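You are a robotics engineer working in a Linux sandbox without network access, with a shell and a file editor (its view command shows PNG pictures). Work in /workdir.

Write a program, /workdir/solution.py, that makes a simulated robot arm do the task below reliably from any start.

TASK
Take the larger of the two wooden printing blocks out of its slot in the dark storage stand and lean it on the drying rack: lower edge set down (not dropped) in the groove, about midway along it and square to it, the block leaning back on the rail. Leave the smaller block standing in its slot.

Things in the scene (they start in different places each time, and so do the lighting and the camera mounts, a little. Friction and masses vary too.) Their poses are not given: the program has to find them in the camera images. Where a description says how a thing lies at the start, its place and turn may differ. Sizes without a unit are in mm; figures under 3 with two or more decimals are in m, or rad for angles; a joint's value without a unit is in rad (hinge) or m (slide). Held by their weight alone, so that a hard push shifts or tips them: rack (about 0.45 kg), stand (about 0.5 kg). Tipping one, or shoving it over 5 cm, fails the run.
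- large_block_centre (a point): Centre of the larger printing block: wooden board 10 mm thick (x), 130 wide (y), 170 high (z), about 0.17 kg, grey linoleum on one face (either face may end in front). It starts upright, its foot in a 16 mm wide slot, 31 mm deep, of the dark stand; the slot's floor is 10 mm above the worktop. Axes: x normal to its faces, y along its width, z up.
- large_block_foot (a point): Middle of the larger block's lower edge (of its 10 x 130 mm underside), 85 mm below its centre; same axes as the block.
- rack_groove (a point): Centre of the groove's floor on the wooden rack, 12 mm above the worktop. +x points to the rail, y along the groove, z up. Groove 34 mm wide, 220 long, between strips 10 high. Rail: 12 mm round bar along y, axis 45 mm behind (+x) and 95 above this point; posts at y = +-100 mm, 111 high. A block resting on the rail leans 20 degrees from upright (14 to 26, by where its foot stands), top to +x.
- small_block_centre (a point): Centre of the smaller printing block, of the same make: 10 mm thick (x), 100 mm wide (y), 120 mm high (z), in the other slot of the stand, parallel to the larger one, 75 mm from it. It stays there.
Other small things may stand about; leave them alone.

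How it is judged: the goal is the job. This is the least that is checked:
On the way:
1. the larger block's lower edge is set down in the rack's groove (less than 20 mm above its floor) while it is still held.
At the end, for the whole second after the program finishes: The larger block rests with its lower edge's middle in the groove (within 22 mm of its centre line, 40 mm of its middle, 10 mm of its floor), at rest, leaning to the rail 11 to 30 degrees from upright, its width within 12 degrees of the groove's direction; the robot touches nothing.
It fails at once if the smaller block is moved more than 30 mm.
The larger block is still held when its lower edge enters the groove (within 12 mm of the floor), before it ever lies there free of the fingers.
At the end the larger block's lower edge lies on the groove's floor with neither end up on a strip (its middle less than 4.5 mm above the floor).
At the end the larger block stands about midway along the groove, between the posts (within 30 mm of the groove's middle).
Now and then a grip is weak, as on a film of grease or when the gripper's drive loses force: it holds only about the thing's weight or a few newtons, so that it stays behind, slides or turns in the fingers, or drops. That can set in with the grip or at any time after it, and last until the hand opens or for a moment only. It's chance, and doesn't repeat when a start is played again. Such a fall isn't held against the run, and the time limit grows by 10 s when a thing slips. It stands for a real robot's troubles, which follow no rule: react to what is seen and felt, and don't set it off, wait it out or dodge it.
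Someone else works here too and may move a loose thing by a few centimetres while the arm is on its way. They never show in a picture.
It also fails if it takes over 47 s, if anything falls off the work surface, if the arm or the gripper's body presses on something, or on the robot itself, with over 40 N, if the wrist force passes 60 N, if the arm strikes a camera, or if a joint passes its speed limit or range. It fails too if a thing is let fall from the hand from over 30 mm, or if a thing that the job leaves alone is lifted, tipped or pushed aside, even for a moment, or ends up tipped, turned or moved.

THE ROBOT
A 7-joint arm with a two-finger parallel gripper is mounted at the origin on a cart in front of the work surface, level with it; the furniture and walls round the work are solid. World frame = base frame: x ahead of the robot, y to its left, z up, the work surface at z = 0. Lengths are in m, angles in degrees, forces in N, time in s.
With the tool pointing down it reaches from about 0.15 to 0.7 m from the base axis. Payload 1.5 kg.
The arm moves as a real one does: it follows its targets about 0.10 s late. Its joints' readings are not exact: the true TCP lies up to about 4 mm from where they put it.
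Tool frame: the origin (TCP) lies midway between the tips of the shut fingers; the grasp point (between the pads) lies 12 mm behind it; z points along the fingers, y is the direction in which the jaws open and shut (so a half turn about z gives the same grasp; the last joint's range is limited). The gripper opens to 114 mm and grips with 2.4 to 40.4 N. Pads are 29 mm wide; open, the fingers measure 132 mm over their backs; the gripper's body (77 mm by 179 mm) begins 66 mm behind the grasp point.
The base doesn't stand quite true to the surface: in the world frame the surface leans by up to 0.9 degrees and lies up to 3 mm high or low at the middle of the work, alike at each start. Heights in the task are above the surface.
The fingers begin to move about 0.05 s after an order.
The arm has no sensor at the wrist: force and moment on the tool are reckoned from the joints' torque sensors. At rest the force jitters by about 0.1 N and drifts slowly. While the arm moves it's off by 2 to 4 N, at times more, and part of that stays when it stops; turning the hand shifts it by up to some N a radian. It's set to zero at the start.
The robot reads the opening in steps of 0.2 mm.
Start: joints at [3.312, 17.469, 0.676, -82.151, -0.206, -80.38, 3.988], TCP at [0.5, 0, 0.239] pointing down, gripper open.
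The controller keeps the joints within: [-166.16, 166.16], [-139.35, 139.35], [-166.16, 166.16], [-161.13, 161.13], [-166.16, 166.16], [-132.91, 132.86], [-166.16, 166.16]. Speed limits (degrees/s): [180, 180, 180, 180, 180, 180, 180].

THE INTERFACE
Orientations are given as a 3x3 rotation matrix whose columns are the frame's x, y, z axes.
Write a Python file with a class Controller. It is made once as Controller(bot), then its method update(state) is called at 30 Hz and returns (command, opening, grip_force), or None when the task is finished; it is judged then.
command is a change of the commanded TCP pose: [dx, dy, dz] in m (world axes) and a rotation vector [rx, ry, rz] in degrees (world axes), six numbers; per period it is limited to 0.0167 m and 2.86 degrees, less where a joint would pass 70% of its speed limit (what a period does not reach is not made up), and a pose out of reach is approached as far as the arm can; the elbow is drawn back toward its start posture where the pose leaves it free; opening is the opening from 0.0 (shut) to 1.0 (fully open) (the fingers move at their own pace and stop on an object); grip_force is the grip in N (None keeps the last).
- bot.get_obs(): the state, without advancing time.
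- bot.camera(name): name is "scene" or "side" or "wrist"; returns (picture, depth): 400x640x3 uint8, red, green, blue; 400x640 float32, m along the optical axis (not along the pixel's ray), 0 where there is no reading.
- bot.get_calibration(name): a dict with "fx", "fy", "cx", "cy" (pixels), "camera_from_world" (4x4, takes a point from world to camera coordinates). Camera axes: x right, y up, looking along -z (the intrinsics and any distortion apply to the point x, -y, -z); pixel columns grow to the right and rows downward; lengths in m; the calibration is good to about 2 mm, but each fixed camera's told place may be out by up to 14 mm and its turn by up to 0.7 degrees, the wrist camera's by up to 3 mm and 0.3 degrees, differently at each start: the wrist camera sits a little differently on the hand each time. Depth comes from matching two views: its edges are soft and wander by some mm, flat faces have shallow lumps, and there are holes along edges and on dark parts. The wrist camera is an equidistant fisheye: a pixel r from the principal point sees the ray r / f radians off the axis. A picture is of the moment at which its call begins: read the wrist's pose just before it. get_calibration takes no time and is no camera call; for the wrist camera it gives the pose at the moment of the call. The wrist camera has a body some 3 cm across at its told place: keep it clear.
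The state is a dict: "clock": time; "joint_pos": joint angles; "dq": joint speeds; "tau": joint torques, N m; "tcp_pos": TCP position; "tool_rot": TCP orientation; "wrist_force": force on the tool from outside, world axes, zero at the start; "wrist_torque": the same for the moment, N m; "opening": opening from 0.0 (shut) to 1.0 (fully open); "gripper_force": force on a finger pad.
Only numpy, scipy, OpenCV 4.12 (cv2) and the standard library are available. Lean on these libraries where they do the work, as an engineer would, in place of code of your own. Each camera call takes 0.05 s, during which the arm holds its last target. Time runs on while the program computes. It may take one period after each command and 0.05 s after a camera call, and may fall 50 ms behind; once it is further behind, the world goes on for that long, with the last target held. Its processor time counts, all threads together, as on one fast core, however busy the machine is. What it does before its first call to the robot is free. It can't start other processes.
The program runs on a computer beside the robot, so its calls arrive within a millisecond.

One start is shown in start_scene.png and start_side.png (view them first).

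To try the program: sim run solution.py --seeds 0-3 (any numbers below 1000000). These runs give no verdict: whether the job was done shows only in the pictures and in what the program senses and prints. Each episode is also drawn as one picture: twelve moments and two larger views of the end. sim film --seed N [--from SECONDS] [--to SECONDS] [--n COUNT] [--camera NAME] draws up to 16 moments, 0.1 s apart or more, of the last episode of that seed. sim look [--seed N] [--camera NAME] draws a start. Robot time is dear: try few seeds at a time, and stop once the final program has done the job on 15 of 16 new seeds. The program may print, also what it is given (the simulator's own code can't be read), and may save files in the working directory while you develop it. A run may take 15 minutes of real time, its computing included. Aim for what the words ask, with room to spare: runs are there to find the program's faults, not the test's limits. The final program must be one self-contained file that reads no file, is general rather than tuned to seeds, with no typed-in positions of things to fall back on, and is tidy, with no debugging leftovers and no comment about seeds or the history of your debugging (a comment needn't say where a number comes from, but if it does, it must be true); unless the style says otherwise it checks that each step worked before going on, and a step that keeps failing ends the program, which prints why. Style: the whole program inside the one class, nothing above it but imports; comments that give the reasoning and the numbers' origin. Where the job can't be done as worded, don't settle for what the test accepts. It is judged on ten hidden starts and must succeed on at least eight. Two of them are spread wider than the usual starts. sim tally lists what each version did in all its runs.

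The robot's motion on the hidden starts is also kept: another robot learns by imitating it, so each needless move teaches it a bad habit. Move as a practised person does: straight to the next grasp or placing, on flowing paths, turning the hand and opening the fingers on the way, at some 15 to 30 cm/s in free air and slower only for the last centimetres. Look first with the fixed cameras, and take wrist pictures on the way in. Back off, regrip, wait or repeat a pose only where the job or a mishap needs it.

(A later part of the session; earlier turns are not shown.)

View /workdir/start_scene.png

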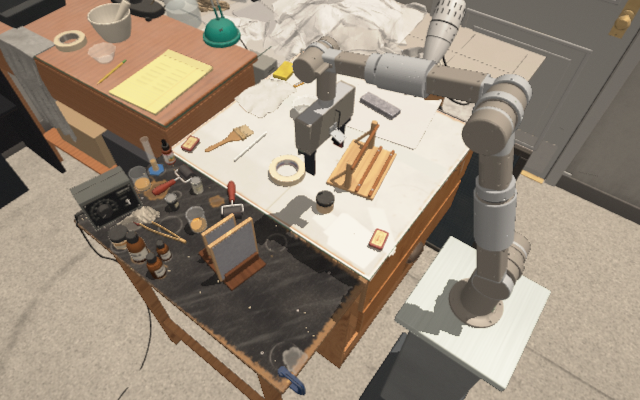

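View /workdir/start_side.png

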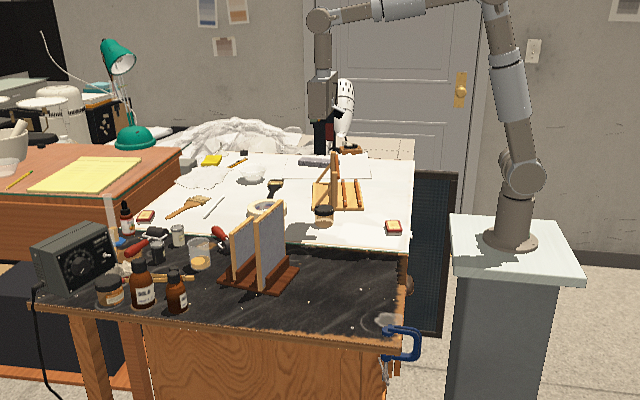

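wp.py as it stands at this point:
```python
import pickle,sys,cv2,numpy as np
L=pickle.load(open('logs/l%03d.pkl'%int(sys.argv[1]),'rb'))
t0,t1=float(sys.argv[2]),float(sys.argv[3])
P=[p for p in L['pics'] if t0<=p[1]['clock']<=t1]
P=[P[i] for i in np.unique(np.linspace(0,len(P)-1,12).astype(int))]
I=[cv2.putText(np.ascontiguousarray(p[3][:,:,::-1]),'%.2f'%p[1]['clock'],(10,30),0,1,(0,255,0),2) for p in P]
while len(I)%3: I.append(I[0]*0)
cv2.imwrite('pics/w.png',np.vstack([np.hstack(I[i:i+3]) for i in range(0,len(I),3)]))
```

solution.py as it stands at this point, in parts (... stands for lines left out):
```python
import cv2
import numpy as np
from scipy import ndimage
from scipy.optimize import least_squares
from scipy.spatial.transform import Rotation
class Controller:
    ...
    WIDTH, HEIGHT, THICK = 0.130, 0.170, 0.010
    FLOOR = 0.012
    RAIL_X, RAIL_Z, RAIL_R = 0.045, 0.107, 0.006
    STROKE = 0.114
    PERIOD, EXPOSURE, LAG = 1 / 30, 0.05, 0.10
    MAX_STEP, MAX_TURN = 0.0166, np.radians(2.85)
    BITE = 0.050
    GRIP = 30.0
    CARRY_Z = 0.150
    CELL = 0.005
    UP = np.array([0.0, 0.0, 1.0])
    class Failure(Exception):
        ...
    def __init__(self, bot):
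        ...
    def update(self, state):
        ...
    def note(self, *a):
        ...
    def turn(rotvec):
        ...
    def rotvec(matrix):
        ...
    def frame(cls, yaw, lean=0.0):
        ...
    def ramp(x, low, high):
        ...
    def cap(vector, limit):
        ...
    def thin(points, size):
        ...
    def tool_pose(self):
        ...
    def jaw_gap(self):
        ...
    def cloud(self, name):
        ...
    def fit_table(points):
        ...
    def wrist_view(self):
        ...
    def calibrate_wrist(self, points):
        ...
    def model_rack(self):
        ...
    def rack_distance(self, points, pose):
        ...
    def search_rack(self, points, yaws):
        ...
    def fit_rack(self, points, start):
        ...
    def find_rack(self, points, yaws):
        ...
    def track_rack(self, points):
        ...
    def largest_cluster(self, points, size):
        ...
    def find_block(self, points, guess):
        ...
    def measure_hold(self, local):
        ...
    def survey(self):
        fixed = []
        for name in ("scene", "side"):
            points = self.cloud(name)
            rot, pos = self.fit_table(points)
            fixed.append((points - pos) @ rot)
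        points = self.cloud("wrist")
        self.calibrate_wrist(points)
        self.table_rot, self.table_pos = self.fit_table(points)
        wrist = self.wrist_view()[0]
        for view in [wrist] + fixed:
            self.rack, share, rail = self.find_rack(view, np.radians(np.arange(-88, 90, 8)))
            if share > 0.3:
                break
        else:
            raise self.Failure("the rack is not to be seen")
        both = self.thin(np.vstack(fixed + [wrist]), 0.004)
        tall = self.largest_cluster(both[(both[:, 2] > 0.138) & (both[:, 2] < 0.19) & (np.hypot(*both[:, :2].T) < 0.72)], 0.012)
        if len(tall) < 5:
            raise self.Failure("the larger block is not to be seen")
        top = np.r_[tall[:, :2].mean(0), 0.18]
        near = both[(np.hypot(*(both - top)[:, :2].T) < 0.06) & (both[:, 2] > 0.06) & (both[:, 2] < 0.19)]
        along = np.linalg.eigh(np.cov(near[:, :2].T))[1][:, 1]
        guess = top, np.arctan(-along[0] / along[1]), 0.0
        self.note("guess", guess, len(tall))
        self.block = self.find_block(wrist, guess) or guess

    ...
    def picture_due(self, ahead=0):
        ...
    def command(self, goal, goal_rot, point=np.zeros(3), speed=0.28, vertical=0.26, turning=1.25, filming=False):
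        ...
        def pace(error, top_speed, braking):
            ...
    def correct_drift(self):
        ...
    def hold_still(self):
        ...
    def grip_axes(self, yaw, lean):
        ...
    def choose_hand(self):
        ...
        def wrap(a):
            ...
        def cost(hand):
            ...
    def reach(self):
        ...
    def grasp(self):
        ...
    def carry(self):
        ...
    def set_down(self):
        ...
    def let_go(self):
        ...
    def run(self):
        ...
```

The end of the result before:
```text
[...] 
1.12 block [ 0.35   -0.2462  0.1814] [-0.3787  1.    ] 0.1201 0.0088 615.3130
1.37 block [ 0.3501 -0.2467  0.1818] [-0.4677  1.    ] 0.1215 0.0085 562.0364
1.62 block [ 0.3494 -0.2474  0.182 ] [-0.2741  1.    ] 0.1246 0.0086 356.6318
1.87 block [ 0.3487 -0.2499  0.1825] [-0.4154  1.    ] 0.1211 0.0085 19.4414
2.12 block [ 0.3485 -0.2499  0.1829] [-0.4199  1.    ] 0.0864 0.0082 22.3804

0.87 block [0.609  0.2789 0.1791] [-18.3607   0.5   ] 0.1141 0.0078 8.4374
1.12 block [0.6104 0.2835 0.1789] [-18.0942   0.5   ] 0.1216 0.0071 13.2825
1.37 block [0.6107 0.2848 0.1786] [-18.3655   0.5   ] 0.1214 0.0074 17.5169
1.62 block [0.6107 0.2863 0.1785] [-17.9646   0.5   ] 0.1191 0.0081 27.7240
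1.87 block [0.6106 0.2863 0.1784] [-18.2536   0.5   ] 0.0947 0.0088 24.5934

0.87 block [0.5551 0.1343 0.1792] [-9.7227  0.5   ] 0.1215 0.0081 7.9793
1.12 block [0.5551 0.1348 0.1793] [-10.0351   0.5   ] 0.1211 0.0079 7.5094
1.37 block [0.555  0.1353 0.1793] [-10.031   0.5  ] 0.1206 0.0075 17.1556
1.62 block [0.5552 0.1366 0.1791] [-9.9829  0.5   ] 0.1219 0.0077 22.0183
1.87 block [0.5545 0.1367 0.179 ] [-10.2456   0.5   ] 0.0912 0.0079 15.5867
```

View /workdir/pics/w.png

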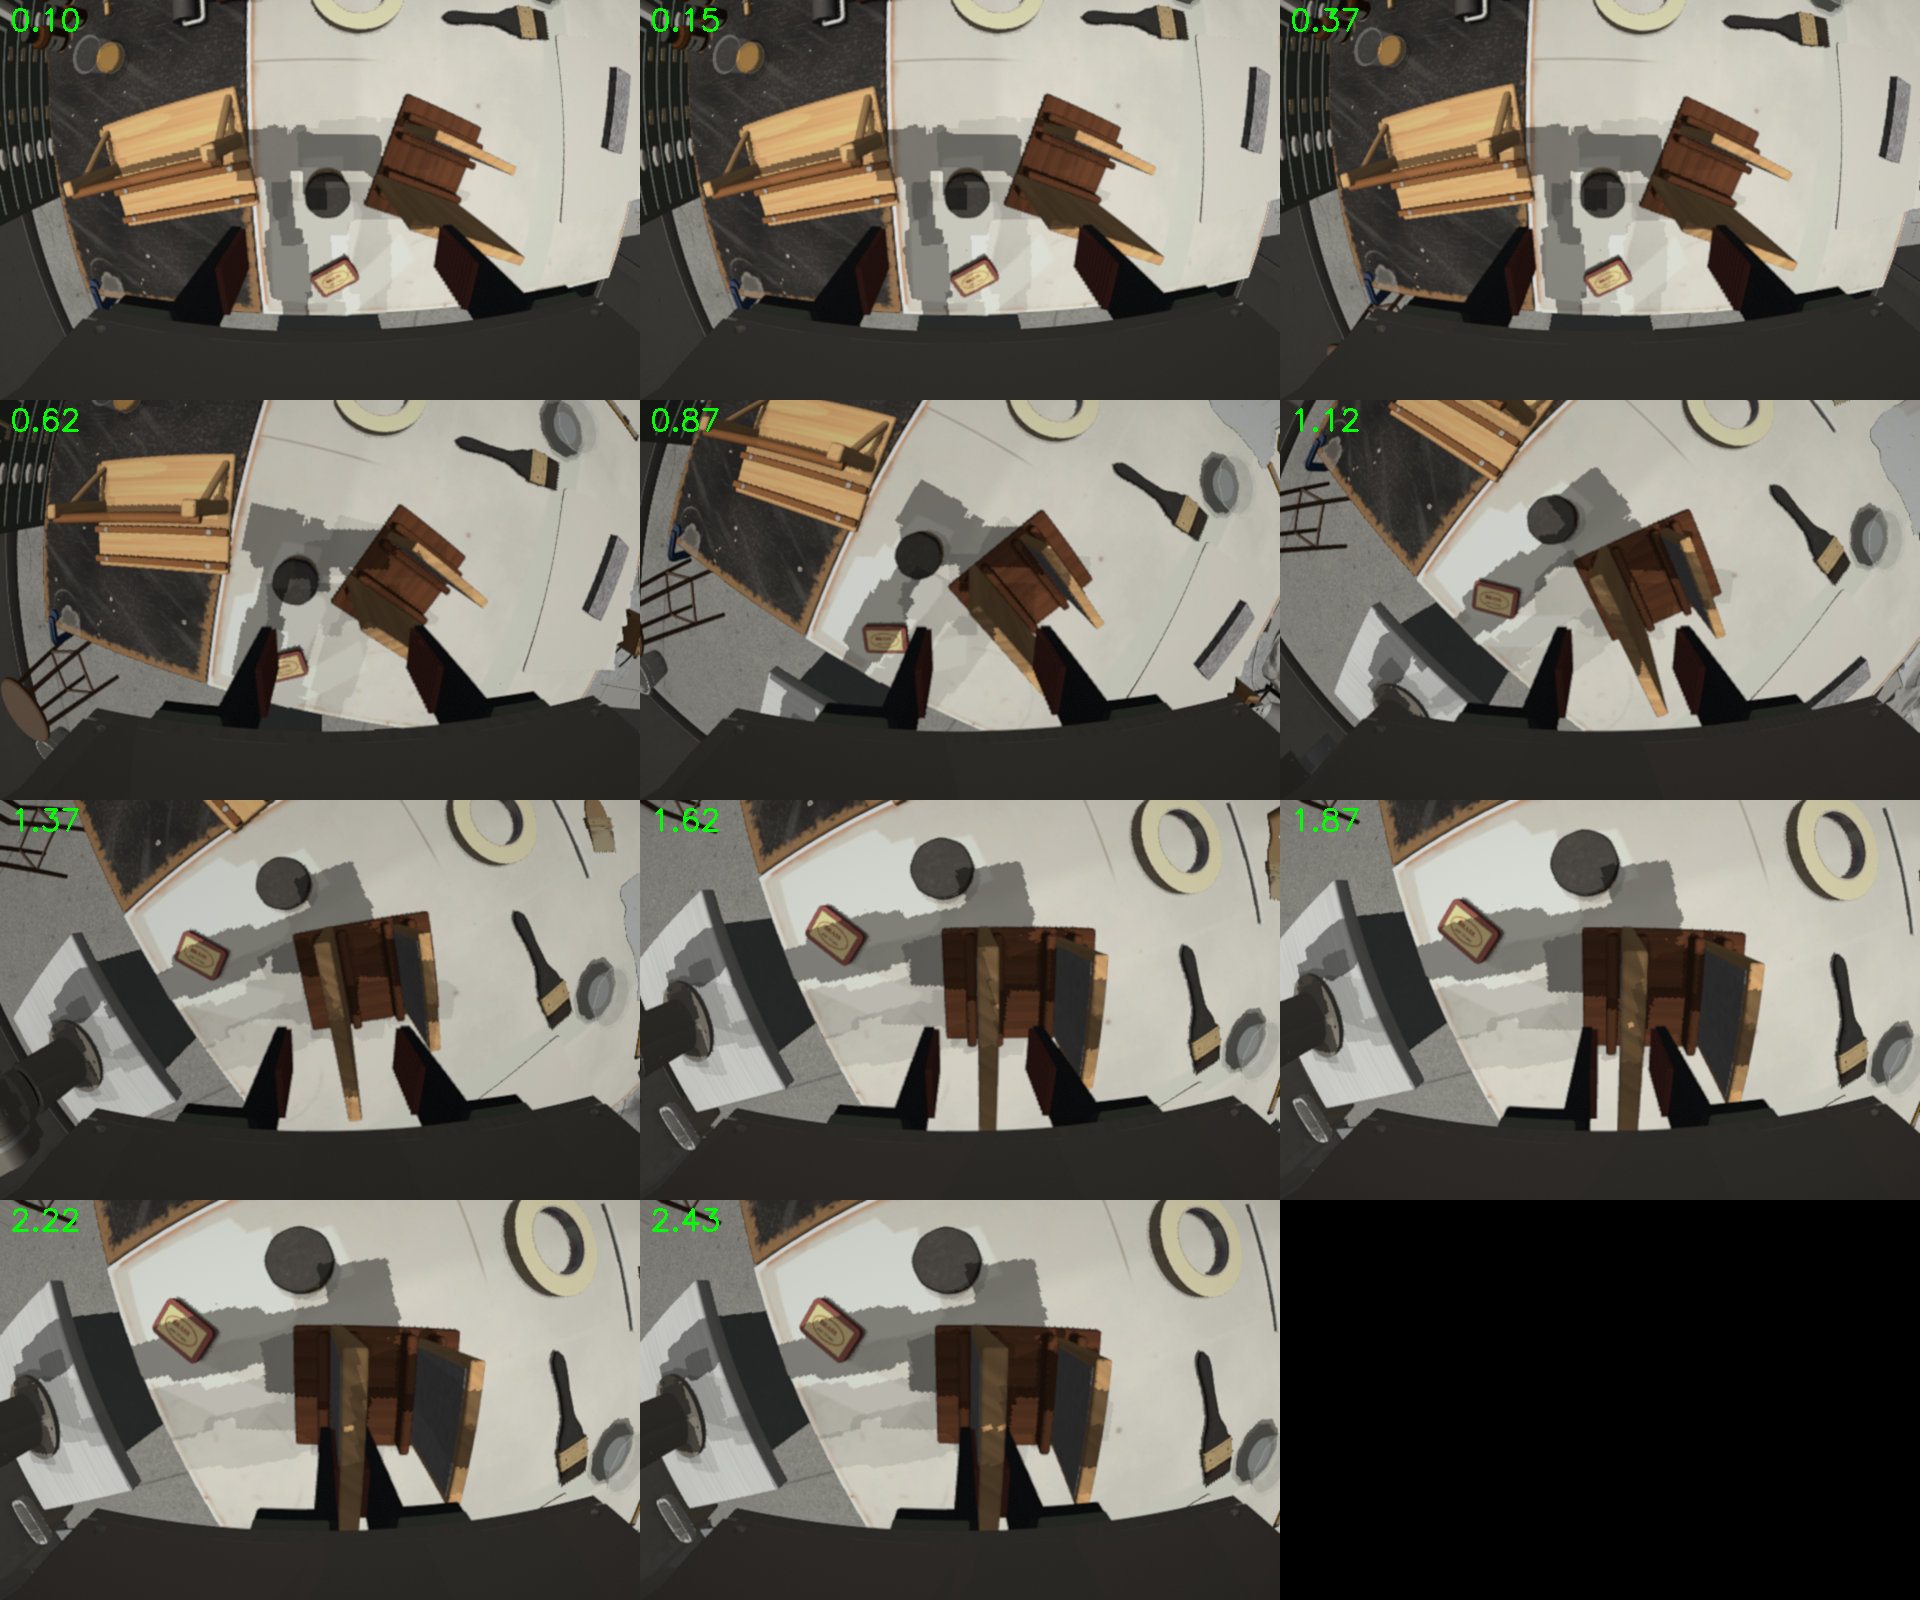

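```bash
cd /workdir; cp solution.py v3.py; cat > solution.py <<'E'
import cv2
import numpy as np
from scipy import ndimage
from scipy.optimize import least_squares
from scipy.spatial.transform import Rotation


class Controller:
    """Takes the larger printing block from its stand and leans it on the drying rack.

    The block is too wide for the jaws, so it is pinched across its thickness from above.
    Block and rack are tracked in the wrist depth picture all the way in, as either may be moved.
    Lengths are in m, angles in rad. Poses are in the table frame: the world frame, levelled so
    that the worktop is z = 0. The steps are generators that yield one command per period.
    """

    # From the task's description.
    WIDTH, HEIGHT, THICK = 0.130, 0.170, 0.010
    FLOOR = 0.012                                   # the groove's floor above the worktop
    RAIL_X, RAIL_Z, RAIL_R = 0.045, 0.107, 0.006    # the rail's axis (z above the worktop), radius
    STROKE = 0.114
    PERIOD, EXPOSURE = 1 / 30, 0.05
    MAX_STEP, MAX_TURN = 0.0166, np.radians(2.85)

    # Measured with the robot.
    BASE_X, BASE_HALF = 0.048, (0.075, 0.110)       # the rack's base board: middle, half sizes
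    RESPONSE = 0.24                                 # the arm works off a step over this time

    # Chosen.
    BITE = 0.050                    # the pads' whole length; the tips stay 14 mm above the rail
    GRIP, FULL_GRIP = 28.0, 40.0    # N; the block weighs 1.7 N, the rest is kept for a slip
    CARRY_Z = 0.150                 # the foot passes 20 mm above the smaller block, the tallest obstacle
    ENTRY_LEAN = np.radians(16)     # leaves 6 mm between block and rail as the foot lands
    BUMP = 12.0                     # N; well above the force estimate's swings in free motion
    CELL = 0.005
    FILM_EVERY = 5                  # periods between wrist pictures
    TRIES = 4

    class Mishap(Exception):
        """A step went wrong in a way that a fresh grasp may mend."""

    class Failure(Exception):
        """The job cannot be finished."""

    def __init__(self, bot):
        self.bot = bot
        self.state = None
        self.rays = {}
        self.field_low, self.field_step = np.array([-0.05, -0.134, -0.01]), 0.002
        self.rack_field = self.model_rack()
        self.table_rot, self.table_pos = np.eye(3), np.zeros(3)
        self.eye, self.eye_shift = None, np.zeros(3)    # the wrist camera's place, and its correction
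        self.block, self.block_seen = None, -np.inf     # (top edge's middle, yaw, lean), and when seen
        self.rack, self.rack_seen = None, -np.inf       # the groove's (x, y, worktop's z, yaw), and when seen
        self.hold = None                                # (block's foot in the tool frame, its roll there)
        self.pos = self.rot = None                      # the commanded tool pose
        self.heading = None                             # roughly where the tool's x is to point
        self.vel, self.spin = np.zeros(3), np.zeros(3)
        self.gap, self.force = self.STROKE, self.GRIP
        self.tick, self.sent, self.felt = 1, [], []
        self.job = self.run()

    def update(self, state):
        self.state = state
        self.felt = self.felt[-8:] + [state["wrist_force"]]
        try:
            return next(self.job)
        except StopIteration:
            return None
        except self.Failure as why:
            print("Stopped:", why)
            return None

    # ------------------------------------------------------------------ the job

    def run(self):
        self.survey()
        self.pos, self.rot = self.tool_pose()
        self.choose_heading()
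        for _ in range(self.TRIES):
            try:
                yield from self.reach()
                yield from self.grasp()
                yield from self.place()
                yield from self.lean_back()
                yield from self.let_go()
                print("Done: the block leans on the rack.")
                return
            except self.Mishap as why:
                print("Mishap:", why)
                yield from self.find_again()
        raise self.Failure("the block was not placed in %d tries" % self.TRIES)

    def reach(self):
        """Turn the hand on the way and slide the open fingers down over the block's top edge."""
        deadline = self.now() + 8
        while self.now() < deadline:
            if self.picture_due():
                self.track_block(self.wrist_view()[0])
            top, yaw, lean = self.block
            rot = self.grip_axes(yaw, lean)
            off, angle = (self.pos - top) @ rot, self.angle_to(rot)
            # A block that leans far rests on something, which the rear finger must stay above.
            bite = self.BITE if abs(lean) < np.radians(13) else 0.03
            if np.linalg.norm(off - [0, 0, bite]) < 0.002 and angle < 0.01:
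                return
            if off[2] > -0.01 and np.linalg.norm(self.jolt()) > self.BUMP:
                yield from self.flinch()
                yield from self.withdraw(0.04, self.rot)
                raise self.Mishap("the fingers struck something")
            # The fingers go down only as far as they are lined up, which rounds the path.
            miss = np.hypot(off[1], 0.6 * off[0]) + 0.05 * angle
            depth = np.interp(miss, [0.012, 0.025, 0.08], [bite, -0.015, -0.055])
            if self.now() - self.block_seen > 0.6:
                depth = min(depth, -0.05)
            elif self.jaw_gap() < 0.022:
                depth = min(depth, off[2])
            self.gap = 0.03 if off[2] > 0.005 and miss < 0.007 else 0.06
            # Travel is paced so that it ends together with the turn.
            speed = np.clip(1.2 * np.hypot(*off[:2]) / (angle + 1e-3), 0.12, 0.28)
            yield self.steer(top + depth * rot[:, 2], rot, speed=speed, vertical=0.2, filming=True)
        raise self.Failure("the hand could not be brought over the block")

    def grasp(self):
        self.gap, self.force, self.hold = 0.0, self.GRIP, None
        deadline = self.now() + 1.0
        while self.state["gripper_force"] < 0.7 * self.GRIP and self.now() < deadline:
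            yield self.stay()
        if abs(self.jaw_gap() - self.THICK) < 0.003 and self.now() < deadline:
            self.track_hold(self.wrist_view()[1])
        if self.hold is None:
            raise self.Mishap("the fingers did not close firmly on the block")
        self.heading = self.rot[:, 0]

    def place(self):
        """Set the foot down in the groove; lift it and try again if it has landed elsewhere."""
        for attempt in range(self.TRIES):
            yield from self.carry(from_rest=attempt == 0)
            yield from self.flinch()
            self.watch_load()
            x, y, z = self.in_rack(self.foot())
            # The foot has 12 mm of play each way; on a strip it would stand 10 mm higher.
            if abs(x) < 0.009 and abs(y) < 0.02 and z < self.FLOOR + 0.006:
                return
            print("The foot is not seated in the groove; setting it down again.")
        raise self.Failure("the block's foot could not be seated in the groove")

    def carry(self, from_rest):
        """Lift, swing across and lower in one arc, until the foot touches something."""
        start, grasped = self.foot(), self.hold[0][2]
        longest, lifted, weak = grasped, False, False
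        self.tick, deadline = 1, self.now() + 10
        while self.now() < deadline:
            if self.picture_due():
                self.watch_load()
            if self.jaw_gap() < self.THICK / 2:
                raise self.Mishap("the block slipped out of the fingers")
            point, roll = self.hold
            foot, seen_foot = self.pos + self.rot @ point, self.foot()
            slid, longest = point[2] - grasped, max(longest, point[2])
            if slid > 0.004 or self.state["gripper_force"] < 0.5 * self.GRIP:
                weak, self.force = True, self.FULL_GRIP
            if from_rest and slid > 0.008 and np.linalg.norm(seen_foot - start) < 0.014:
                yield from self.put_back(start)
                raise self.Mishap("the block stayed behind")

            lean = self.ENTRY_LEAN * np.interp(foot[2], [0.05, self.CARRY_Z], [1, 0.5])
            rot = self.grip_axes(self.rack[3], lean) @ self.turn([0, np.clip(roll, -0.4, 0.4), 0])
            x, y, z = self.in_rack(foot)
            height = self.in_rack(seen_foot)[2] - self.FLOOR
            lifted = lifted or foot[2] > start[2] + 0.03
            # Contact shows as a small push near the floor, a hard one anywhere, or the block
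            # riding up in a weak grip. The target goes no deeper than 5 mm below the floor.
            if lifted and (z < self.FLOOR - 0.005 or longest - point[2] > 0.003
                           or self.jolt()[2] > (3.0 if height < 0.005 else self.BUMP)):
                return

            # The foot may be only as low as it is close to its place: above the strips, then
            # above everything. An error toward the rail counts most, one along the groove least.
            miss = np.hypot(max(1.6 * x, -x), 0.5 * y) + 0.05 * self.angle_to(rot)
            level = np.interp(miss, [0.007, 0.014, 0.03, 0.055], [0, 0.035, 0.06, self.CARRY_Z])
            if self.now() - self.rack_seen > 0.7 and z > 0.12:
                level = self.CARRY_Z
            # Sideways motion and turning fade in as the foot rises clear of slot or groove.
            free = self.ramp(z, level - 0.1, level - 0.015) ** 2 if lifted else 0.0
            if not lifted:
                level = max(level, start[2] + 0.045)
            if level > z:
                vertical = np.interp(foot[2] - start[2], [0.02, 0.05], [0.13, 0.26])
            else:
                level = level + self.rack[2] - 0.015 * (level == 0)
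                vertical = min(0.22, 0.025 + self.braking_speed(z - self.FLOOR - 0.005, 0.3 if weak else 0.6))
            if weak:
                vertical = min(vertical, 0.15)
            yield self.steer(np.r_[self.rack[:2], level], rot, point, speed=0.28 * free,
                             vertical=vertical, turning=0.6 * free, filming=True)
        raise self.Failure("the block could not be brought down to the groove")

    def lean_back(self):
        """Pivot the block about its foot until it just meets the rail."""
        point, roll = self.hold
        foot = self.foot()
        back, up = np.array([self.RAIL_X, self.RAIL_Z]) - self.in_rack(foot)[::2]
        lean = np.arctan2(back, up) - np.arcsin((self.RAIL_R + self.THICK / 2) / np.hypot(back, up))
        rot = self.grip_axes(self.rack[3], lean - np.radians(0.5)) @ self.turn([0, np.clip(roll, -0.4, 0.4), 0])
        deadline = self.now() + 1.5
        while self.angle_to(rot) > 0.004 and self.now() < deadline:
            yield self.steer(foot, rot, point, turning=0.25, touching=True)

    def let_go(self):
        """Open, slide the fingers off along the block, and check how it stands."""
        self.gap = 0.045
        deadline = self.now() + 1.5
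        while self.jaw_gap() < 0.022:
            if self.now() > deadline:
                raise self.Failure("the fingers did not open")
            yield self.stay()
        # Righting the hand a little on the way keeps the wrist within reach of a far rack.
        bite = self.HEIGHT - self.hold[0][2]
        yield from self.withdraw(bite + 0.03, self.grip_axes(self.rack[3], np.radians(12)))
        lean = np.radians(20)
        top = self.rack[:3] + [0, 0, self.FLOOR] + self.frame(self.rack[3], lean)[:, 2] * self.HEIGHT
        self.block = top, self.rack[3], lean
        if not self.track_block(self.wrist_view()[0]):
            raise self.Mishap("the block did not stay on the rack")
        # On the rail at 14 to 26 degrees, the top edge is 51 to 62 mm behind the groove's middle.
        x, y, _ = self.in_rack(self.block[0])
        if not (0.045 < x < 0.07 and abs(y) < 0.025 and abs(self.block[1] - self.rack[3]) < np.radians(8)):
            raise self.Mishap("the block does not lean properly on the rail")

    # ----------------------------------------------------------------- recovery

    def put_back(self, start):
        """Lower a sliding block to where it stood, so that it is not dropped on opening."""
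        deadline = self.now() + 1.5
        while self.foot()[2] > start[2] + 0.004 and self.now() < deadline and self.jaw_gap() > self.THICK / 2:
            yield self.steer(start, self.rot, self.hold[0], vertical=0.08, filming=True)
            if self.picture_due():
                self.track_hold(self.wrist_view()[1])

    def find_again(self):
        """Open the hand, and find the block once it is at rest; it must stand or lean to be grasped."""
        self.gap, self.force = 0.04, self.GRIP
        pos, rot = self.tool_pose()
        self.block = np.r_[pos[:2], 0.18], np.arctan2(rot[1, 1], rot[0, 1]), 0.0
        goal, deadline = self.pos, self.now() + 3
        self.tick, misses = 1, 0
        while self.now() < deadline:
            if self.picture_due():
                before = self.block[0]
                points = self.wrist_view()[0]
                if self.track_block(points):
                    if np.linalg.norm(self.block[0] - before) < 0.003 and self.jaw_gap() > 0.02:
                        return
                else:
                    # Nothing tall below the hand: rise for a wider view.
                    misses += 1
                    goal = np.r_[pos[:2], max(pos[2], 0.28)] if misses > 1 else goal
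            yield self.steer(goal, self.rot, filming=True)
        raise self.Failure("the block has fallen over, and lying down it is too wide for the jaws")

    # ------------------------------------------------------------------- motion

    def picture_due(self, ahead=0):
        return (self.tick + ahead) % self.FILM_EVERY == 0

    @staticmethod
    def braking_speed(distance, braking):
        """Speed from which a steady braking, easing out over the last 0.1 s, stops in the distance."""
        return np.sqrt(2 * braking * max(distance, 0) + (0.1 * braking) ** 2) - 0.1 * braking

    def steer(self, goal, goal_rot, point=(0, 0, 0), speed=0.28, vertical=0.26, turning=1.2,
              filming=False, touching=False):
        """One period's command that moves a point of the tool toward a goal, accelerating gently."""
        dt = self.PERIOD
        if filming and (self.picture_due() or self.picture_due(1)):
            dt += self.EXPOSURE / 2     # the target rests during a picture; the steps around it make that up
        if not touching:
            self.correct_drift()

        def toward(error, top_speed, braking):
            size = np.linalg.norm(error)
            return error / (size + 1e-12) * min(top_speed, self.braking_speed(size, braking))

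        error = goal - self.pos - self.rot @ point
        wanted = self.cap(np.r_[toward(error[:2], speed, 0.6), toward(error[2:], vertical, 0.6)], 0.28)
        self.vel += self.cap(wanted - self.vel, 1.0 * dt)
        self.spin += self.cap(toward(self.rotvec(goal_rot @ self.rot.T), turning, 4.0) - self.spin, 6.0 * dt)
        twist = self.cap(self.spin * dt, self.MAX_TURN)
        return self.send(self.vel * dt - (self.turn(twist) - np.eye(3)) @ self.rot @ point, twist)

    def send(self, step, twist):
        step = self.cap(step, self.MAX_STEP)
        self.pos, self.rot = self.pos + step, self.turn(twist) @ self.rot
        self.sent = self.sent[-8:] + [(self.now(), np.r_[step, twist])]
        self.tick += 1
        return np.r_[self.table_rot @ step, np.degrees(self.table_rot @ twist)], self.gap / self.STROKE, self.force

    def correct_drift(self):
        """Draw the remembered target toward where the arm is really heading: it settles some mm
        off its target, and steps cut short by its limits are not made up."""
        pending = sum((move * max(0, 1 - (self.now() - t) / self.RESPONSE) for t, move in self.sent), np.zeros(6))
        pos, rot = self.tool_pose()
        self.pos = self.pos + 0.08 * (pos + pending[:3] - self.pos)
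        self.rot = self.turn(0.08 * self.rotvec(self.turn(pending[3:]) @ rot @ self.rot.T)) @ self.rot

    def stay(self):
        self.vel, self.spin = np.zeros(3), np.zeros(3)
        return self.send(np.zeros(3), np.zeros(3))

    def flinch(self):
        """After a contact, take back the part of the descent that the arm has not yet made."""
        self.vel, self.spin = np.zeros(3), np.zeros(3)
        excess = self.tool_pose()[0][2] - self.pos[2]
        while excess > 0.002:
            step = min(excess - 0.001, self.MAX_STEP)
            excess -= step
            yield self.send(np.array([0, 0, step]), np.zeros(3))

    def withdraw(self, distance, rot):
        """Pull the fingers straight back along their own length."""
        way = -self.rot[:, 2]
        goal, deadline = self.pos + distance * way, self.now() + 2
        while (goal - self.pos) @ way > 0.004 and self.now() < deadline:
            on_line = goal - way * max((goal - self.pos) @ way - 0.06, 0)
            yield self.steer(on_line, rot, speed=0.2 * np.hypot(*way[:2]) + 0.005, vertical=0.2 * way[2], turning=0.2)

    def choose_heading(self):
        """Of the two grasps a half turn apart take the nearer, unless the last joint (range 166
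        degrees) would come close to its stop at the stand or at the rack."""
        top, yaw, _ = self.block
        yaw, to_rack = np.arctan(np.tan(yaw)), np.arctan(np.tan(self.rack[3] - yaw))

        def cost(first):
            worst = max(abs(first - np.arctan2(top[1], top[0])),
                        abs(first + to_rack - np.arctan2(self.rack[1], self.rack[0])))
            return abs(first) + 10 * max(0, worst - np.radians(140))

        self.heading = self.frame(min(yaw + np.pi / 2, yaw - np.pi / 2, key=cost))[:, 0]

    def grip_axes(self, yaw, lean):
        """Tool orientation that pinches the top edge of a block with this yaw and lean."""
        _, along, up = self.frame(yaw, lean).T
        along = along if along @ self.heading > 0 else -along
        return np.column_stack([along, np.cross(along, up), -up])

    # ------------------------------------------------------------------ sensing

    def now(self):
        return self.state["clock"]

    def tool_pose(self):
        return (self.state["tcp_pos"] - self.table_pos) @ self.table_rot, self.table_rot.T @ self.state["tool_rot"]

    def jaw_gap(self):
        return self.state["opening"] * self.STROKE

    def foot(self):
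        pos, rot = self.tool_pose()
        return pos + rot @ self.hold[0]

    def jolt(self):
        """Recent change of the wrist force; its level is off by several N and tells nothing."""
        return self.felt[-1] - np.median(self.felt[:6], axis=0)

    def cloud(self, name):
        """Every second pixel of a depth picture as points, within the arm's reach."""
        self.state = self.bot.get_obs()
        cal = self.bot.get_calibration(name)
        depth = self.bot.camera(name)[1]
        if name not in self.rays:
            v, u = np.mgrid[0:depth.shape[0]:2, 0:depth.shape[1]:2]
            x, y = (u - cal["cx"]) / cal["fx"], (v - cal["cy"]) / cal["fy"]
            if name == "wrist":
                r = np.hypot(x, y) + 1e-9
                x, y = x * np.tan(r) / r, y * np.tan(r) / r
            self.rays[name] = np.stack([x, -y, -np.ones_like(x)], -1).reshape(-1, 3)
        # Soft edges leave points in mid-air: drop whatever lies within 6 degrees of edge-on.
        box = np.ones((3, 3), np.uint8)
        spread = cv2.dilate(depth, box) - cv2.erode(np.where(depth > 0, depth, np.float32(9)), box)
        good = np.flatnonzero(((depth > 0) & (spread < 18 * depth / cal["fx"]))[::2, ::2])
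        pose = np.linalg.inv(cal["camera_from_world"])
        eye = (pose[:3, 3] - self.table_pos) @ self.table_rot
        if name == "wrist":
            self.eye = eye = eye + self.tool_pose()[1] @ self.eye_shift
        points = self.rays[name].take(good, 0) * depth[::2, ::2].take(good)[:, None]
        points = points @ (self.table_rot.T @ pose[:3, :3]).T + eye
        return points[(points[:, 0] > 0.12) & (np.hypot(points[:, 0], points[:, 1]) < 0.82) & (points[:, 2] > -0.05)]

    def wrist_view(self):
        """The wrist camera's points without the hand itself: in the table frame, and in the tool frame."""
        points = self.cloud("wrist")
        pos, rot = self.tool_pose()
        local = (points - pos) @ rot
        fingers = ((np.abs(local[:, 0]) < 0.021) & (local[:, 2] < 0.012)
                   & (np.abs(np.abs(local[:, 1]) - self.jaw_gap() / 2 - 0.008) < 0.018))
        keep = ~fingers & (local[:, 2] > -0.068)
        return points[keep], local[keep]

    @staticmethod
    def fit_table(points):
        """The worktop's plane, as the rotation and offset of a frame lying on it."""
        low = points[np.abs(points[:, 2]) < 0.04][::5]
        design = np.c_[low[:, :2], np.ones(len(low))]
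        plane = np.array([0, 0, np.median(low[:, 2])])
        for tolerance in (0.012, 0.006, 0.004, 0.003):
            near = np.abs(low[:, 2] - design @ plane) < tolerance
            plane = np.linalg.lstsq(design[near], low[near, 2], rcond=None)[0]
        return Rotation.from_rotvec([plane[1], -plane[0], 0]).as_matrix(), np.array([0, 0, plane[2]])

    def calibrate_wrist(self, points):
        """The open pads are symmetric about the tool's axis, which gives the camera's error
        along the jaws: the one direction in which a grasp must be exact."""
        pos, rot = self.tool_pose()
        x, y, z = ((points - pos) @ rot).T
        pads = y[(np.abs(x) < 0.008) & (np.abs(z + 0.025) < 0.015) & (np.abs(np.abs(y) - self.jaw_gap() / 2) < 0.008)]
        if min((pads > 0).sum(), (pads < 0).sum()) > 10:
            self.eye_shift[1] = -(np.median(pads[pads > 0]) + np.median(pads[pads < 0])) / 2

    def survey(self):
        """First look. The fixed cameras see the whole table but are 1 to 2 cm out; the wrist
        camera is exact, but the fingers hide part of its view."""
        views = []
        for name in ("scene", "side"):
            points = self.cloud(name)
            rot, pos = self.fit_table(points)
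            views.append((points - pos) @ rot)
        points = self.cloud("wrist")
        self.calibrate_wrist(points)
        self.table_rot, self.table_pos = self.fit_table(points)
        wrist = (points + self.state["tool_rot"] @ self.eye_shift - self.table_pos) @ self.table_rot
        views = [view[view[:, 2] < 0.2] for view in [wrist] + views]    # the hand is higher than that

        for view, least_share in zip(views, (0.6, 0.25, 0.25)):
            self.rack, _, share = self.find_rack(view, np.radians(np.arange(-88, 90, 8)))
            if share > least_share:
                break
        else:
            raise self.Failure("the rack is not to be seen")

        # Only the larger block rises above the smaller one's 130 mm. If its top is hidden,
        # the stand's lower parts show the way until the wrist camera sees it.
        points = self.thin(np.vstack(views), 0.004)
        points = points[(np.hypot(*points[:, :2].T) < 0.76) & (np.hypot(*(points - self.rack_middle())[:, :2].T) > 0.15)]
        for above in (0.138, 0.09):
            tall = self.largest_cluster(points[(points[:, 2] > above) & (points[:, 2] < 0.19)], 0.012)
            if len(tall) >= 12:
                break
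        else:
            raise self.Failure("the larger block is not to be seen")
        top = np.r_[tall[:, :2].mean(0), 0.18]
        face = points[(np.hypot(*(points - top)[:, :2].T) < 0.06) & (points[:, 2] > 0.06)]
        self.block = top, self.line_yaw(face, 0.0), 0.0
        self.track_block(views[0])

    def watch_load(self):
        """One wrist picture shows both the block in the hand and the rack below."""
        points, local = self.wrist_view()
        self.track_hold(local)
        own = (np.abs(local[:, 0]) < 0.09) & (np.abs(local[:, 1]) < 0.009) & (local[:, 2] < self.hold[0][2])
        self.track_rack(points[~own])

    # ------------------------------------------------------- finding the block

    def track_block(self, points):
        """Update the pose of the standing or leaning block from its top edge; False if unseen."""
        old_top, yaw, lean = self.block
        points = points[(np.hypot(*(points - old_top)[:, :2].T) < 0.2) & (points[:, 2] > 0.05)]
        upper = self.largest_cluster(points[(points[:, 2] > 0.137) & (points[:, 2] < 0.24)], 0.01)
        if len(upper) < 40:
            return False
        yaw = self.line_yaw(upper[upper[:, 2] > np.percentile(upper[:, 2], 95) - 0.012], yaw)
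        along = upper @ self.frame(yaw)[:, 1]
        ridge = self.fit_ridge(along, upper[:, 2])
        if ridge is None:
            return False
        edge = upper[np.abs(upper[:, 2] - np.polyval(ridge, along) + 0.001) < 0.003]
        if len(edge) < 30:
            return False
        yaw = self.line_yaw(edge, yaw)
        axes = self.frame(yaw)
        (x0, y0, _), (x1, y1, _) = np.percentile(edge @ axes, [1, 99], axis=0)
        if not 0.06 < y1 - y0 < self.WIDTH + 0.012 or x1 - x0 > 0.02:
            return False
        # The whole edge measures about 122 mm, its ends being soft. A part of it only bounds the middle.
        middle = (y0 + y1) / 2 if y1 - y0 > 0.115 else np.clip(old_top @ axes[:, 1], y1 - 0.062, y0 + 0.062)
        top = axes @ [(x0 + x1) / 2, middle, np.median(edge[:, 2]) + ridge[0] * (middle - (y0 + y1) / 2)]
        self.block = top, yaw, self.face_lean((points - top) @ axes, (self.eye - top) @ axes, lean)
        self.block_seen = self.now()
        return True

    def face_lean(self, local, eye, previous):
        """Lean from the slope of the face below the top edge; unchanged if too little of it shows."""
        face = local[(np.abs(local[:, 1]) < 0.055) & (local[:, 2] < -0.015) & (np.abs(local[:, 0]) < 0.1)]
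        face = self.thin(face, 0.004)
        leans = np.radians(np.arange(-42, 43))
        normals = np.stack([np.cos(leans), 0 * leans, -np.sin(leans)])
        near = np.abs(face @ normals - np.sign(eye @ normals) * self.THICK / 2) < 0.003
        near = near[:, near.sum(0).argmax()]
        design = np.c_[face[:, 1:], np.ones(len(face))]
        for _ in range(3):
            if near.sum() < 120 or face[near, 2].std() < 0.018:
                return previous
            plane = np.linalg.lstsq(design[near], face[near, 0], rcond=None)[0]
            near = np.abs(face[:, 0] - design @ plane) < 0.003
        # A block stands flat on its foot or leans on something; the slot's 3 mm of play over
        # 31 mm allow no rest under 5 degrees. Grasped at a false slant, it would lever the stand.
        lean = np.arctan(plane[1])
        return lean if abs(lean) > np.radians(4) else 0.0

    def track_hold(self, local):
        """Update where the block sits in the hand, from the top edge between fingers and corner."""
        x, y, z = local.T
        slab = (np.abs(y) < 0.004) & (x > 0.021) & (x < 0.11) & (z < 0.03)
        x, rise = x[slab], -z[slab]
        ridge = self.fit_ridge(x[x < 0.052], rise[x < 0.052])
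        if ridge is None:
            return
        edge = np.abs(rise - np.polyval(ridge, x)) < 0.003
        ridge = np.polyfit(x[edge], rise[edge], 1)
        end = x[edge].max() + 0.002     # the soft corner reads that much short
        roll = -np.arctan(ridge[0])
        corner = np.array([end, 0, -np.polyval(ridge, end)])
        foot = corner + self.turn([0, -roll, 0]) @ [-self.WIDTH / 2, 0, self.HEIGHT]
        if self.hold is not None and np.linalg.norm(foot - self.hold[0]) < 0.003:
            foot, roll = (foot + self.hold[0]) / 2, (roll + self.hold[1]) / 2   # mere noise: average it
        self.hold = foot, roll

    @staticmethod
    def fit_ridge(along, height):
        """Line (slope, offset) through the highest points of 3 mm strips; None if there is no such line."""
        strips = np.unique(along // 0.003, return_inverse=True)[1]
        if len(along) < 20 or strips.max() < 5:
            return None
        peaks = np.ravel(ndimage.maximum_position(height, strips, np.arange(strips.max() + 1)))
        line = cv2.fitLine(np.float32(1000 * np.c_[along[peaks], height[peaks]]), cv2.DIST_WELSCH, 0, 0.01, 0.01)
        run, rise, x, z = line.ravel().astype(float)
        if abs(rise) > 0.6:
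            return None
        return np.array([rise / run, (z - x * rise / run) / 1000])

    # -------------------------------------------------------- finding the rack

    def model_rack(self):
        """Signed distance to the rack and the worktop, on a grid in the groove's frame. The widths of
        base, strips, posts and braces that the task leaves out were measured in wrist depth pictures."""
        x, y, z = np.meshgrid(*[low + self.field_step * np.arange(n)
                                for low, n in zip(self.field_low, (100, 135, 75))], indexing="ij")
        within, at_post = np.abs(y) < 0.111, np.abs(np.abs(y) - 0.1)
        solid = z < 0.001
        solid |= (np.abs(x - self.BASE_X) < self.BASE_HALF[0]) & within & (z < 0.013)
        solid |= (np.abs(np.abs(x) - 0.022) < 0.005) & within & (z < 0.023)
        solid |= (np.hypot(x - self.RAIL_X, z - self.RAIL_Z) < self.RAIL_R) & within
        solid |= (np.abs(x - 0.055) < 0.008) & (at_post < 0.009) & (z < 0.123)
        solid |= (np.abs(0.8 * (x - 0.055) + 0.6 * (z - 0.085)) < 0.005) & (at_post < 0.005) & (x > 0.055)
        outside, inside = ndimage.distance_transform_edt(~solid), ndimage.distance_transform_edt(solid)
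        return ndimage.gaussian_filter((outside - np.maximum(inside - 1, 0)) * self.field_step, 0.6)

    def search_rack(self, points, yaws):
        """Rough pose of the rack, or of its half turn: base board and rail matched in a top view."""
        if len(points) < 200:
            return None
        half = 26       # cells; the template spans the board's diagonal
        low = points[:, :2].min(0) - half * self.CELL
        i, j = ((points[:, :2] - low) / self.CELL).astype(int).T
        z = points[:, 2]
        base, rail = np.zeros((2, i.max() + half + 2, j.max() + half + 2), np.float32)
        for layer, chosen, value in ((base, z < 0.006, -1), (base, (z > 0.007) & (z < 0.027), 1),
                                     (rail, (z > 0.07) & (z < 0.12), 1), (rail, z > 0.127, -1)):
            layer[i[chosen], j[chosen]] = value
        a, b = np.mgrid[-half:half + 1, -half:half + 1] * self.CELL
        best, pose = 300, None      # a whole rack scores about 1500 in the wrist picture
        for yaw in yaws:
            x, y = np.abs(a * np.cos(yaw) + b * np.sin(yaw)), np.abs(b * np.cos(yaw) - a * np.sin(yaw))
            margin = np.maximum(x - self.BASE_HALF[0], y - self.BASE_HALF[1])
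            board = np.where(margin < 0, 1, -1.0 * (margin < 0.012))
            bar = 4 * ((x < 0.011) & (y < self.BASE_HALF[1]))
            score = (cv2.matchTemplate(base, np.float32(board), cv2.TM_CCORR)
                     + cv2.matchTemplate(rail, np.float32(bar), cv2.TM_CCORR))
            if score.max() > best:
                best, cell = score.max(), np.array(np.unravel_index(score.argmax(), score.shape))
                pose = np.r_[low + (cell + half + 0.5) * self.CELL - self.BASE_X * self.frame(yaw)[:2, 0], 0, yaw]
        return pose

    def fit_rack(self, points, start):
        """Refined pose, with the number and the share of the points above the board that it explains."""
        def distance(pose):
            cells = ((near - pose[:3]) @ self.frame(pose[3]) - self.field_low) / self.field_step
            return ndimage.map_coordinates(self.rack_field, cells.T, order=1, mode="nearest")

        local = (points - start[:3]) @ self.frame(start[3]) - [self.BASE_X, 0, 0]
        near = points[np.all(np.abs(local[:, :2]) < np.add(self.BASE_HALF, 0.015), 1) & (local[:, 2] < 0.13)]
        near = self.thin(near, self.CELL)
        near = near[(near[:, 2] > start[2] + 0.016) | (np.arange(len(near)) % 3 == 0)]    # flat parts say least
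        if len(near) < 150:
            return start, 0, 0.0
        fit = least_squares(distance, start, loss="cauchy", f_scale=0.002, x_scale=[1, 1, 1, 10], max_nfev=8, xtol=1e-4)
        raised = near[:, 2] > fit.x[2] + 0.017
        count = np.sum(raised & (np.abs(fit.fun) < 0.003))
        return fit.x, count, count / max(raised.sum(), 1)

    def find_rack(self, points, yaws):
        """Search, then let strips and braces decide which way the rack faces: the right way
        explains over 0.8 of the raised points in a wrist picture, the wrong one under 0.35."""
        pose = self.search_rack(points, yaws)
        if pose is None:
            return None, 0, 0.0
        fit = self.fit_rack(points, pose)
        if fit[2] > 0.65:
            return fit
        flipped = pose + np.r_[2 * self.BASE_X * self.frame(pose[3])[:, 0], np.pi]
        return max(fit, self.fit_rack(points, flipped), key=lambda f: f[2])

    def track_rack(self, points):
        """Refit the rack where it was, and search around that in case it has been moved."""
        points = points[np.hypot(*(points - self.rack_middle())[:, :2].T) < 0.2]
        kept = self.fit_rack(points, self.rack)
        found = self.find_rack(points, self.rack[3] + np.radians([-16, -8, 0, 8, 16]))
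        pose, count, share = found if found[1] > 1.1 * kept[1] else kept
        if count > 80 and share > 0.6:
            if np.linalg.norm((pose - self.rack) * [1, 1, 1, 0.1]) < 0.004:
                pose = (pose + self.rack) / 2   # mere noise: average it
            self.rack, self.rack_seen = pose, self.now()

    def rack_middle(self):
        return self.rack[:3] + self.BASE_X * self.frame(self.rack[3])[:, 0]

    def in_rack(self, point):
        return (point - self.rack[:3]) @ self.frame(self.rack[3])

    # ----------------------------------------------------------------- geometry

    @staticmethod
    def turn(rotvec):
        return Rotation.from_rotvec(rotvec).as_matrix()

    @staticmethod
    def rotvec(matrix):
        return Rotation.from_matrix(matrix).as_rotvec()

    @staticmethod
    def frame(yaw, lean=0.0):
        """Axes of a block or of the rack: x across it, y along it, z up, the top leaning toward +x."""
        return Rotation.from_euler("ZY", [yaw, lean]).as_matrix()

    def angle_to(self, rot):
        return np.linalg.norm(self.rotvec(rot @ self.rot.T))

    @staticmethod
    def line_yaw(points, near):
        """Yaw of the frame whose y runs along the points; of the two, the one closer to `near`."""
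        x, y = np.linalg.eigh(np.cov(points[:, :2].T))[1][:, 1]
        return near + np.arctan(np.tan(np.arctan2(-x, y) - near))

    @staticmethod
    def ramp(x, low, high):
        return np.interp(x, [low, high], [0, 1])

    @staticmethod
    def cap(vector, limit):
        return vector * min(1.0, limit / (np.linalg.norm(vector) + 1e-12))

    @staticmethod
    def thin(points, size):
        """One point for each cube of the given size."""
        key = np.floor(points / size).astype(np.int64) @ np.array([1 << 24, 1 << 12, 1])
        return points[np.unique(key, return_index=True)[1]]

    @staticmethod
    def largest_cluster(points, size):
        if len(points) == 0:
            return points
        cells = ((points - points.min(0)) / size).astype(int)
        grid = np.zeros(cells.max(0) + 1, bool)
        grid[tuple(cells.T)] = True
        labels = ndimage.label(grid, np.ones((3, 3, 3)))[0][tuple(cells.T)]
        return points[labels == np.bincount(labels).argmax()]
E
cat > replay.py <<'E'
# replay logged wrist pictures through the perception code
import pickle,sys,time,numpy as np
from solution import Controller
np.set_printoptions(precision=4,suppress=True,legacy='1.25',linewidth=200)
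class Bot:
    def get_obs(s): return s.P[s.i][1]
    def get_calibration(s,n): return s.P[s.i][2]
    def camera(s,n): s.i+=1; return s.P[s.i-1][3:]
for k in map(int,sys.argv[1:]):
    L=pickle.load(open('logs/l%03d.pkl'%k,'rb'));b=Bot();b.P=L['pics'];b.i=0;c=Controller(b);c.state=b.P[0][1];c.survey();print('log',k,c.rack,c.block)
    while b.i<len(b.P):
        t=time.process_time()
        if b.P[b.i][1]['opening']>.15:
            if c.hold is not None: c.block=(c.rack[:3]+[.05,0,.17],c.rack[3],.35)
            ok=c.track_block(c.wrist_view()[0]);o=(ok,c.block[0],np.degrees(c.block[1:]))
        else:
            c.watch_load();o=(c.hold[0],np.degrees(c.hold[1]).round(1),c.rack_seen==c.now(),c.rack)
        print(' %.2f %3.0fms'%(c.now(),1e3*(time.process_time()-t)),*o)
E
OMP_NUM_THREADS=1 python3 replay.py 7 4 5 8
```

```text
log 7 [0.4675 0.2157 0.0004 0.174 ] (array([ 0.4711, -0.1106,  0.1796]), -0.32846664115847174, 0.0)
 0.15  21ms True [ 0.4717 -0.1104  0.1796] [-18.5898   0.    ]
 0.37  17ms False [ 0.4717 -0.1104  0.1796] [-18.5898   0.    ]
 0.62  17ms False [ 0.4717 -0.1104  0.1796] [-18.5898   0.    ]
 0.87  18ms True [ 0.4713 -0.1103  0.1796] [-19.4   0. ]
 1.12  17ms True [ 0.4704 -0.1126  0.1798] [-18.6008   0.    ]
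 1.37  18ms True [ 0.4701 -0.1129  0.1798] [-19.1543   0.    ]
 1.62  19ms True [ 0.4693 -0.1126  0.1798] [-19.1933   0.    ]
 1.87  19ms True [ 0.4693 -0.1124  0.1799] [-18.9341   0.    ]
 2.22  30ms [0.0014 0.     0.1175] 0.0 False [0.4675 0.2157 0.0004 0.174 ]
 2.43  28ms [0.0014 0.     0.1176] -0.0 False [0.4675 0.2157 0.0004 0.174 ]
 2.68  29ms [0.0013 0.     0.1175] -0.0 False [0.4675 0.2157 0.0004 0.174 ]
 2.93  28ms [0.0013 0.     0.1176] -0.0 False [0.4675 0.2157 0.0004 0.174 ]
 3.18  55ms [0.0012 0.     0.1175] 0.0 True [0.4675 0.2147 0.0001 0.1757]
 3.43  62ms [0.0015 0.     0.1176] -0.1 True [0.4684 0.2144 0.     0.1757]
 3.68  61ms [0.0013 0.     0.1176] -0.0 True [ 0.4691  0.2152 -0.      0.1741]
 3.93  61ms [0.0013 0.     0.1176] 0.1 True [0.4698 0.2155 0.     0.1729]
 4.18  69ms [0.0016 0.     0.1177] -0.1 True [0.4702 0.2157 0.0001 0.1744]
 4.43  62ms [0.0016 0.     0.1177] -0.1 True [0.4703 0.2158 0.0002 0.1725]
 6.38  17ms True [0.526  0.2288 0.1711] [10.0446 20.0535]
log 4 [ 0.5059 -0.1879 -0.0002 -0.2171] (array([0.5475, 0.1369, 0.1794]), -0.2792987353092739, 0.0)
 0.15  19ms True [0.5479 0.1371 0.1793] [-15.8772   0.    ]
 0.37  17ms True [0.548  0.1384 0.1793] [-16.0312   0.    ]
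 0.62  18ms True [0.5483 0.1386 0.1794] [-15.8941   0.    ]
 0.87  16ms True [0.5492 0.1394 0.1796] [-16.1646   0.    ]
 1.12  16ms True [0.5494 0.1389 0.1795] [-16.1478   0.    ]
 1.37  18ms True [0.5493 0.1393 0.1795] [-15.9786   0.    ]
 1.62  19ms True [0.5495 0.1401 0.1793] [-16.1646   0.    ]
 1.87  19ms True [0.5491 0.1402 0.1792] [-16.2184   0.    ]
 2.25  29ms [-0.      0.      0.1178] -0.1 False [ 0.5059 -0.1879 -0.0002 -0.2171]
 2.47  28ms [0.0003 0.     0.119 ] -0.1 False [ 0.5059 -0.1879 -0.0002 -0.2171]
 2.72  29ms [0.001  0.     0.1312] -0.2 False [ 0.5059 -0.1879 -0.0002 -0.2171]
 2.97  20ms [0.0015 0.     0.1313] -0.4 False [ 0.5059 -0.1879 -0.0002 -0.2171]
 3.22  35ms [0.0015 0.     0.1313] -0.4 False [ 0.5059 -0.1879 -0.0002 -0.2171]
 3.47  57ms [0.0012 0.     0.1313] -0.3 True [ 0.5105 -0.1909 -0.0009 -0.2111]
 3.72  51ms [0.0014 0.     0.1313] -0.4 True [ 0.5101 -0.1912 -0.0009 -0.2117]
 3.97  58ms [0.0018 0.     0.1313] -0.4 True [ 0.51   -0.1915 -0.001  -0.2111]
 4.22  54ms [0.0014 0.     0.1313] -0.3 True [ 0.5092 -0.1913 -0.001  -0.2124]
 4.47  50ms [0.0015 0.     0.1313] -0.4 True [ 0.5247 -0.1997 -0.0012 -0.2141]
 4.72  59ms [0.0019 0.     0.1314] -0.4 True [ 0.5246 -0.1997 -0.0012 -0.2143]
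 4.97  70ms [0.0021 0.     0.1314] -0.4 True [ 0.5245 -0.1998 -0.0012 -0.2168]
 6.98  16ms True [ 0.5782 -0.2136  0.1721] [-12.1038  20.0535]
log 5 [ 0.4823  0.2307  0.0005 -0.2215] (array([ 0.3521, -0.2284,  0.18  ]), 0.006959259402998201, 0.0)
 0.15  10ms False [ 0.3521 -0.2284  0.18  ] [0.3987 0.    ]
 0.37  10ms False [ 0.3521 -0.2284  0.18  ] [0.3987 0.    ]
 0.62  12ms True [ 0.3497 -0.2452  0.1802] [-1.3611  0.    ]
 0.87  12ms True [ 0.3495 -0.2442  0.1809] [-1.0783  0.    ]
 1.12  13ms True [ 0.35   -0.2462  0.1813] [-0.3556  0.    ]
 1.37  12ms True [ 0.35   -0.2466  0.1817] [-0.4078  0.    ]
 1.62  11ms True [ 0.3493 -0.2474  0.1819] [-0.322  0.   ]
 1.87  10ms True [ 0.3486 -0.25    0.1824] [-0.373  0.   ]
 2.12  12ms True [ 0.3484 -0.25    0.1827] [-0.3962  0.    ]
 2.60  13ms [-0.0032  0.      0.1184] -0.0 False [ 0.4823  0.2307  0.0005 -0.2215]
 2.82  14ms [-0.0032  0.      0.1184] 0.1 False [ 0.4823  0.2307  0.0005 -0.2215]
 3.07  11ms [-0.0029  0.      0.1184] -0.0 False [ 0.4823  0.2307  0.0005 -0.2215]
 3.32  11ms [-0.0029  0.      0.1184] 0.0 False [ 0.4823  0.2307  0.0005 -0.2215]
 3.57  11ms [-0.0028  0.      0.1184] -0.0 False [ 0.4823  0.2307  0.0005 -0.2215]
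 3.82  23ms [-0.0028  0.      0.1184] 0.0 False [ 0.4823  0.2307  0.0005 -0.2215]
 4.07  33ms [-0.0029  0.      0.1183] 0.1 True [ 0.4819  0.2299  0.0003 -0.2179]
 4.32  68ms [-0.0029  0.      0.1184] -0.0 True [ 0.4807  0.2291  0.0002 -0.2147]
 4.57  35ms [-0.003   0.      0.1184] 0.0 True [ 0.4803  0.2288  0.0002 -0.217 ]
 4.82  44ms [-0.003   0.      0.1184] 0.1 True [ 0.4802  0.2289  0.0003 -0.2205]
 5.07  48ms [-0.0027  0.      0.1184] -0.0 True [ 0.4803  0.229   0.0003 -0.2212]
 5.32  45ms [-0.0028  0.      0.1185] 0.0 True [ 0.4804  0.2289  0.0006 -0.2225]
 7.23  13ms True [0.5395 0.2205 0.1682] [-12.9863  20.0535]
log 8 [ 0.4847 -0.1412 -0.     -0.0667] (array([0.5542, 0.1311, 0.1792]), -0.1660786752965339, 0.0)
 0.15  14ms True [0.5542 0.132  0.179 ] [-9.3972  0.    ]
 0.37  13ms True [0.554  0.1321 0.1791] [-9.6201  0.    ]
 0.62  12ms True [0.5547 0.1333 0.1791] [-9.4562  0.    ]
 0.87  12ms True [0.5552 0.1343 0.1791] [-9.6903  0.    ]
 1.12  12ms True [0.5553 0.1348 0.1793] [-9.9845  0.    ]
 1.37  12ms True [0.5551 0.1353 0.1792] [-10.0669   0.    ]
 1.62  12ms True [0.5553 0.1368 0.1791] [-9.9928  0.    ]
 1.87  13ms True [0.5546 0.1369 0.1788] [-10.2463   0.    ]
 2.32  22ms [-0.0007  0.      0.118 ] -0.1 False [ 0.4847 -0.1412 -0.     -0.0667]
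 2.53  21ms [-0.0009  0.      0.118 ] -0.1 False [ 0.4847 -0.1412 -0.     -0.0667]
 2.78  22ms [-0.0004  0.      0.1181] -0.2 False [ 0.4847 -0.1412 -0.     -0.0667]
 3.03  15ms [-0.0002  0.      0.1181] -0.3 False [ 0.4847 -0.1412 -0.     -0.0667]
 3.28  25ms [-0.0003  0.      0.1181] -0.2 False [ 0.4847 -0.1412 -0.     -0.0667]
 3.53  42ms [-0.0001  0.      0.1181] -0.2 True [ 0.4884 -0.1428 -0.0006 -0.0632]
 3.78  36ms [-0.0005  0.      0.1181] -0.1 True [ 0.4884 -0.1431 -0.0007 -0.0606]
 4.03  46ms [-0.0001  0.      0.1182] -0.3 True [ 0.4879 -0.1436 -0.0007 -0.0573]
 4.28  56ms [-0.0007  0.      0.1181] -0.1 True [ 0.496  -0.1312 -0.0011 -0.0523]
 4.53  42ms [-0.0003  0.      0.1181] -0.1 True [ 0.4957 -0.1311 -0.0012 -0.0536]
 6.45  12ms True [ 0.5514 -0.1345  0.1713] [-3.3427 20.0535]
```

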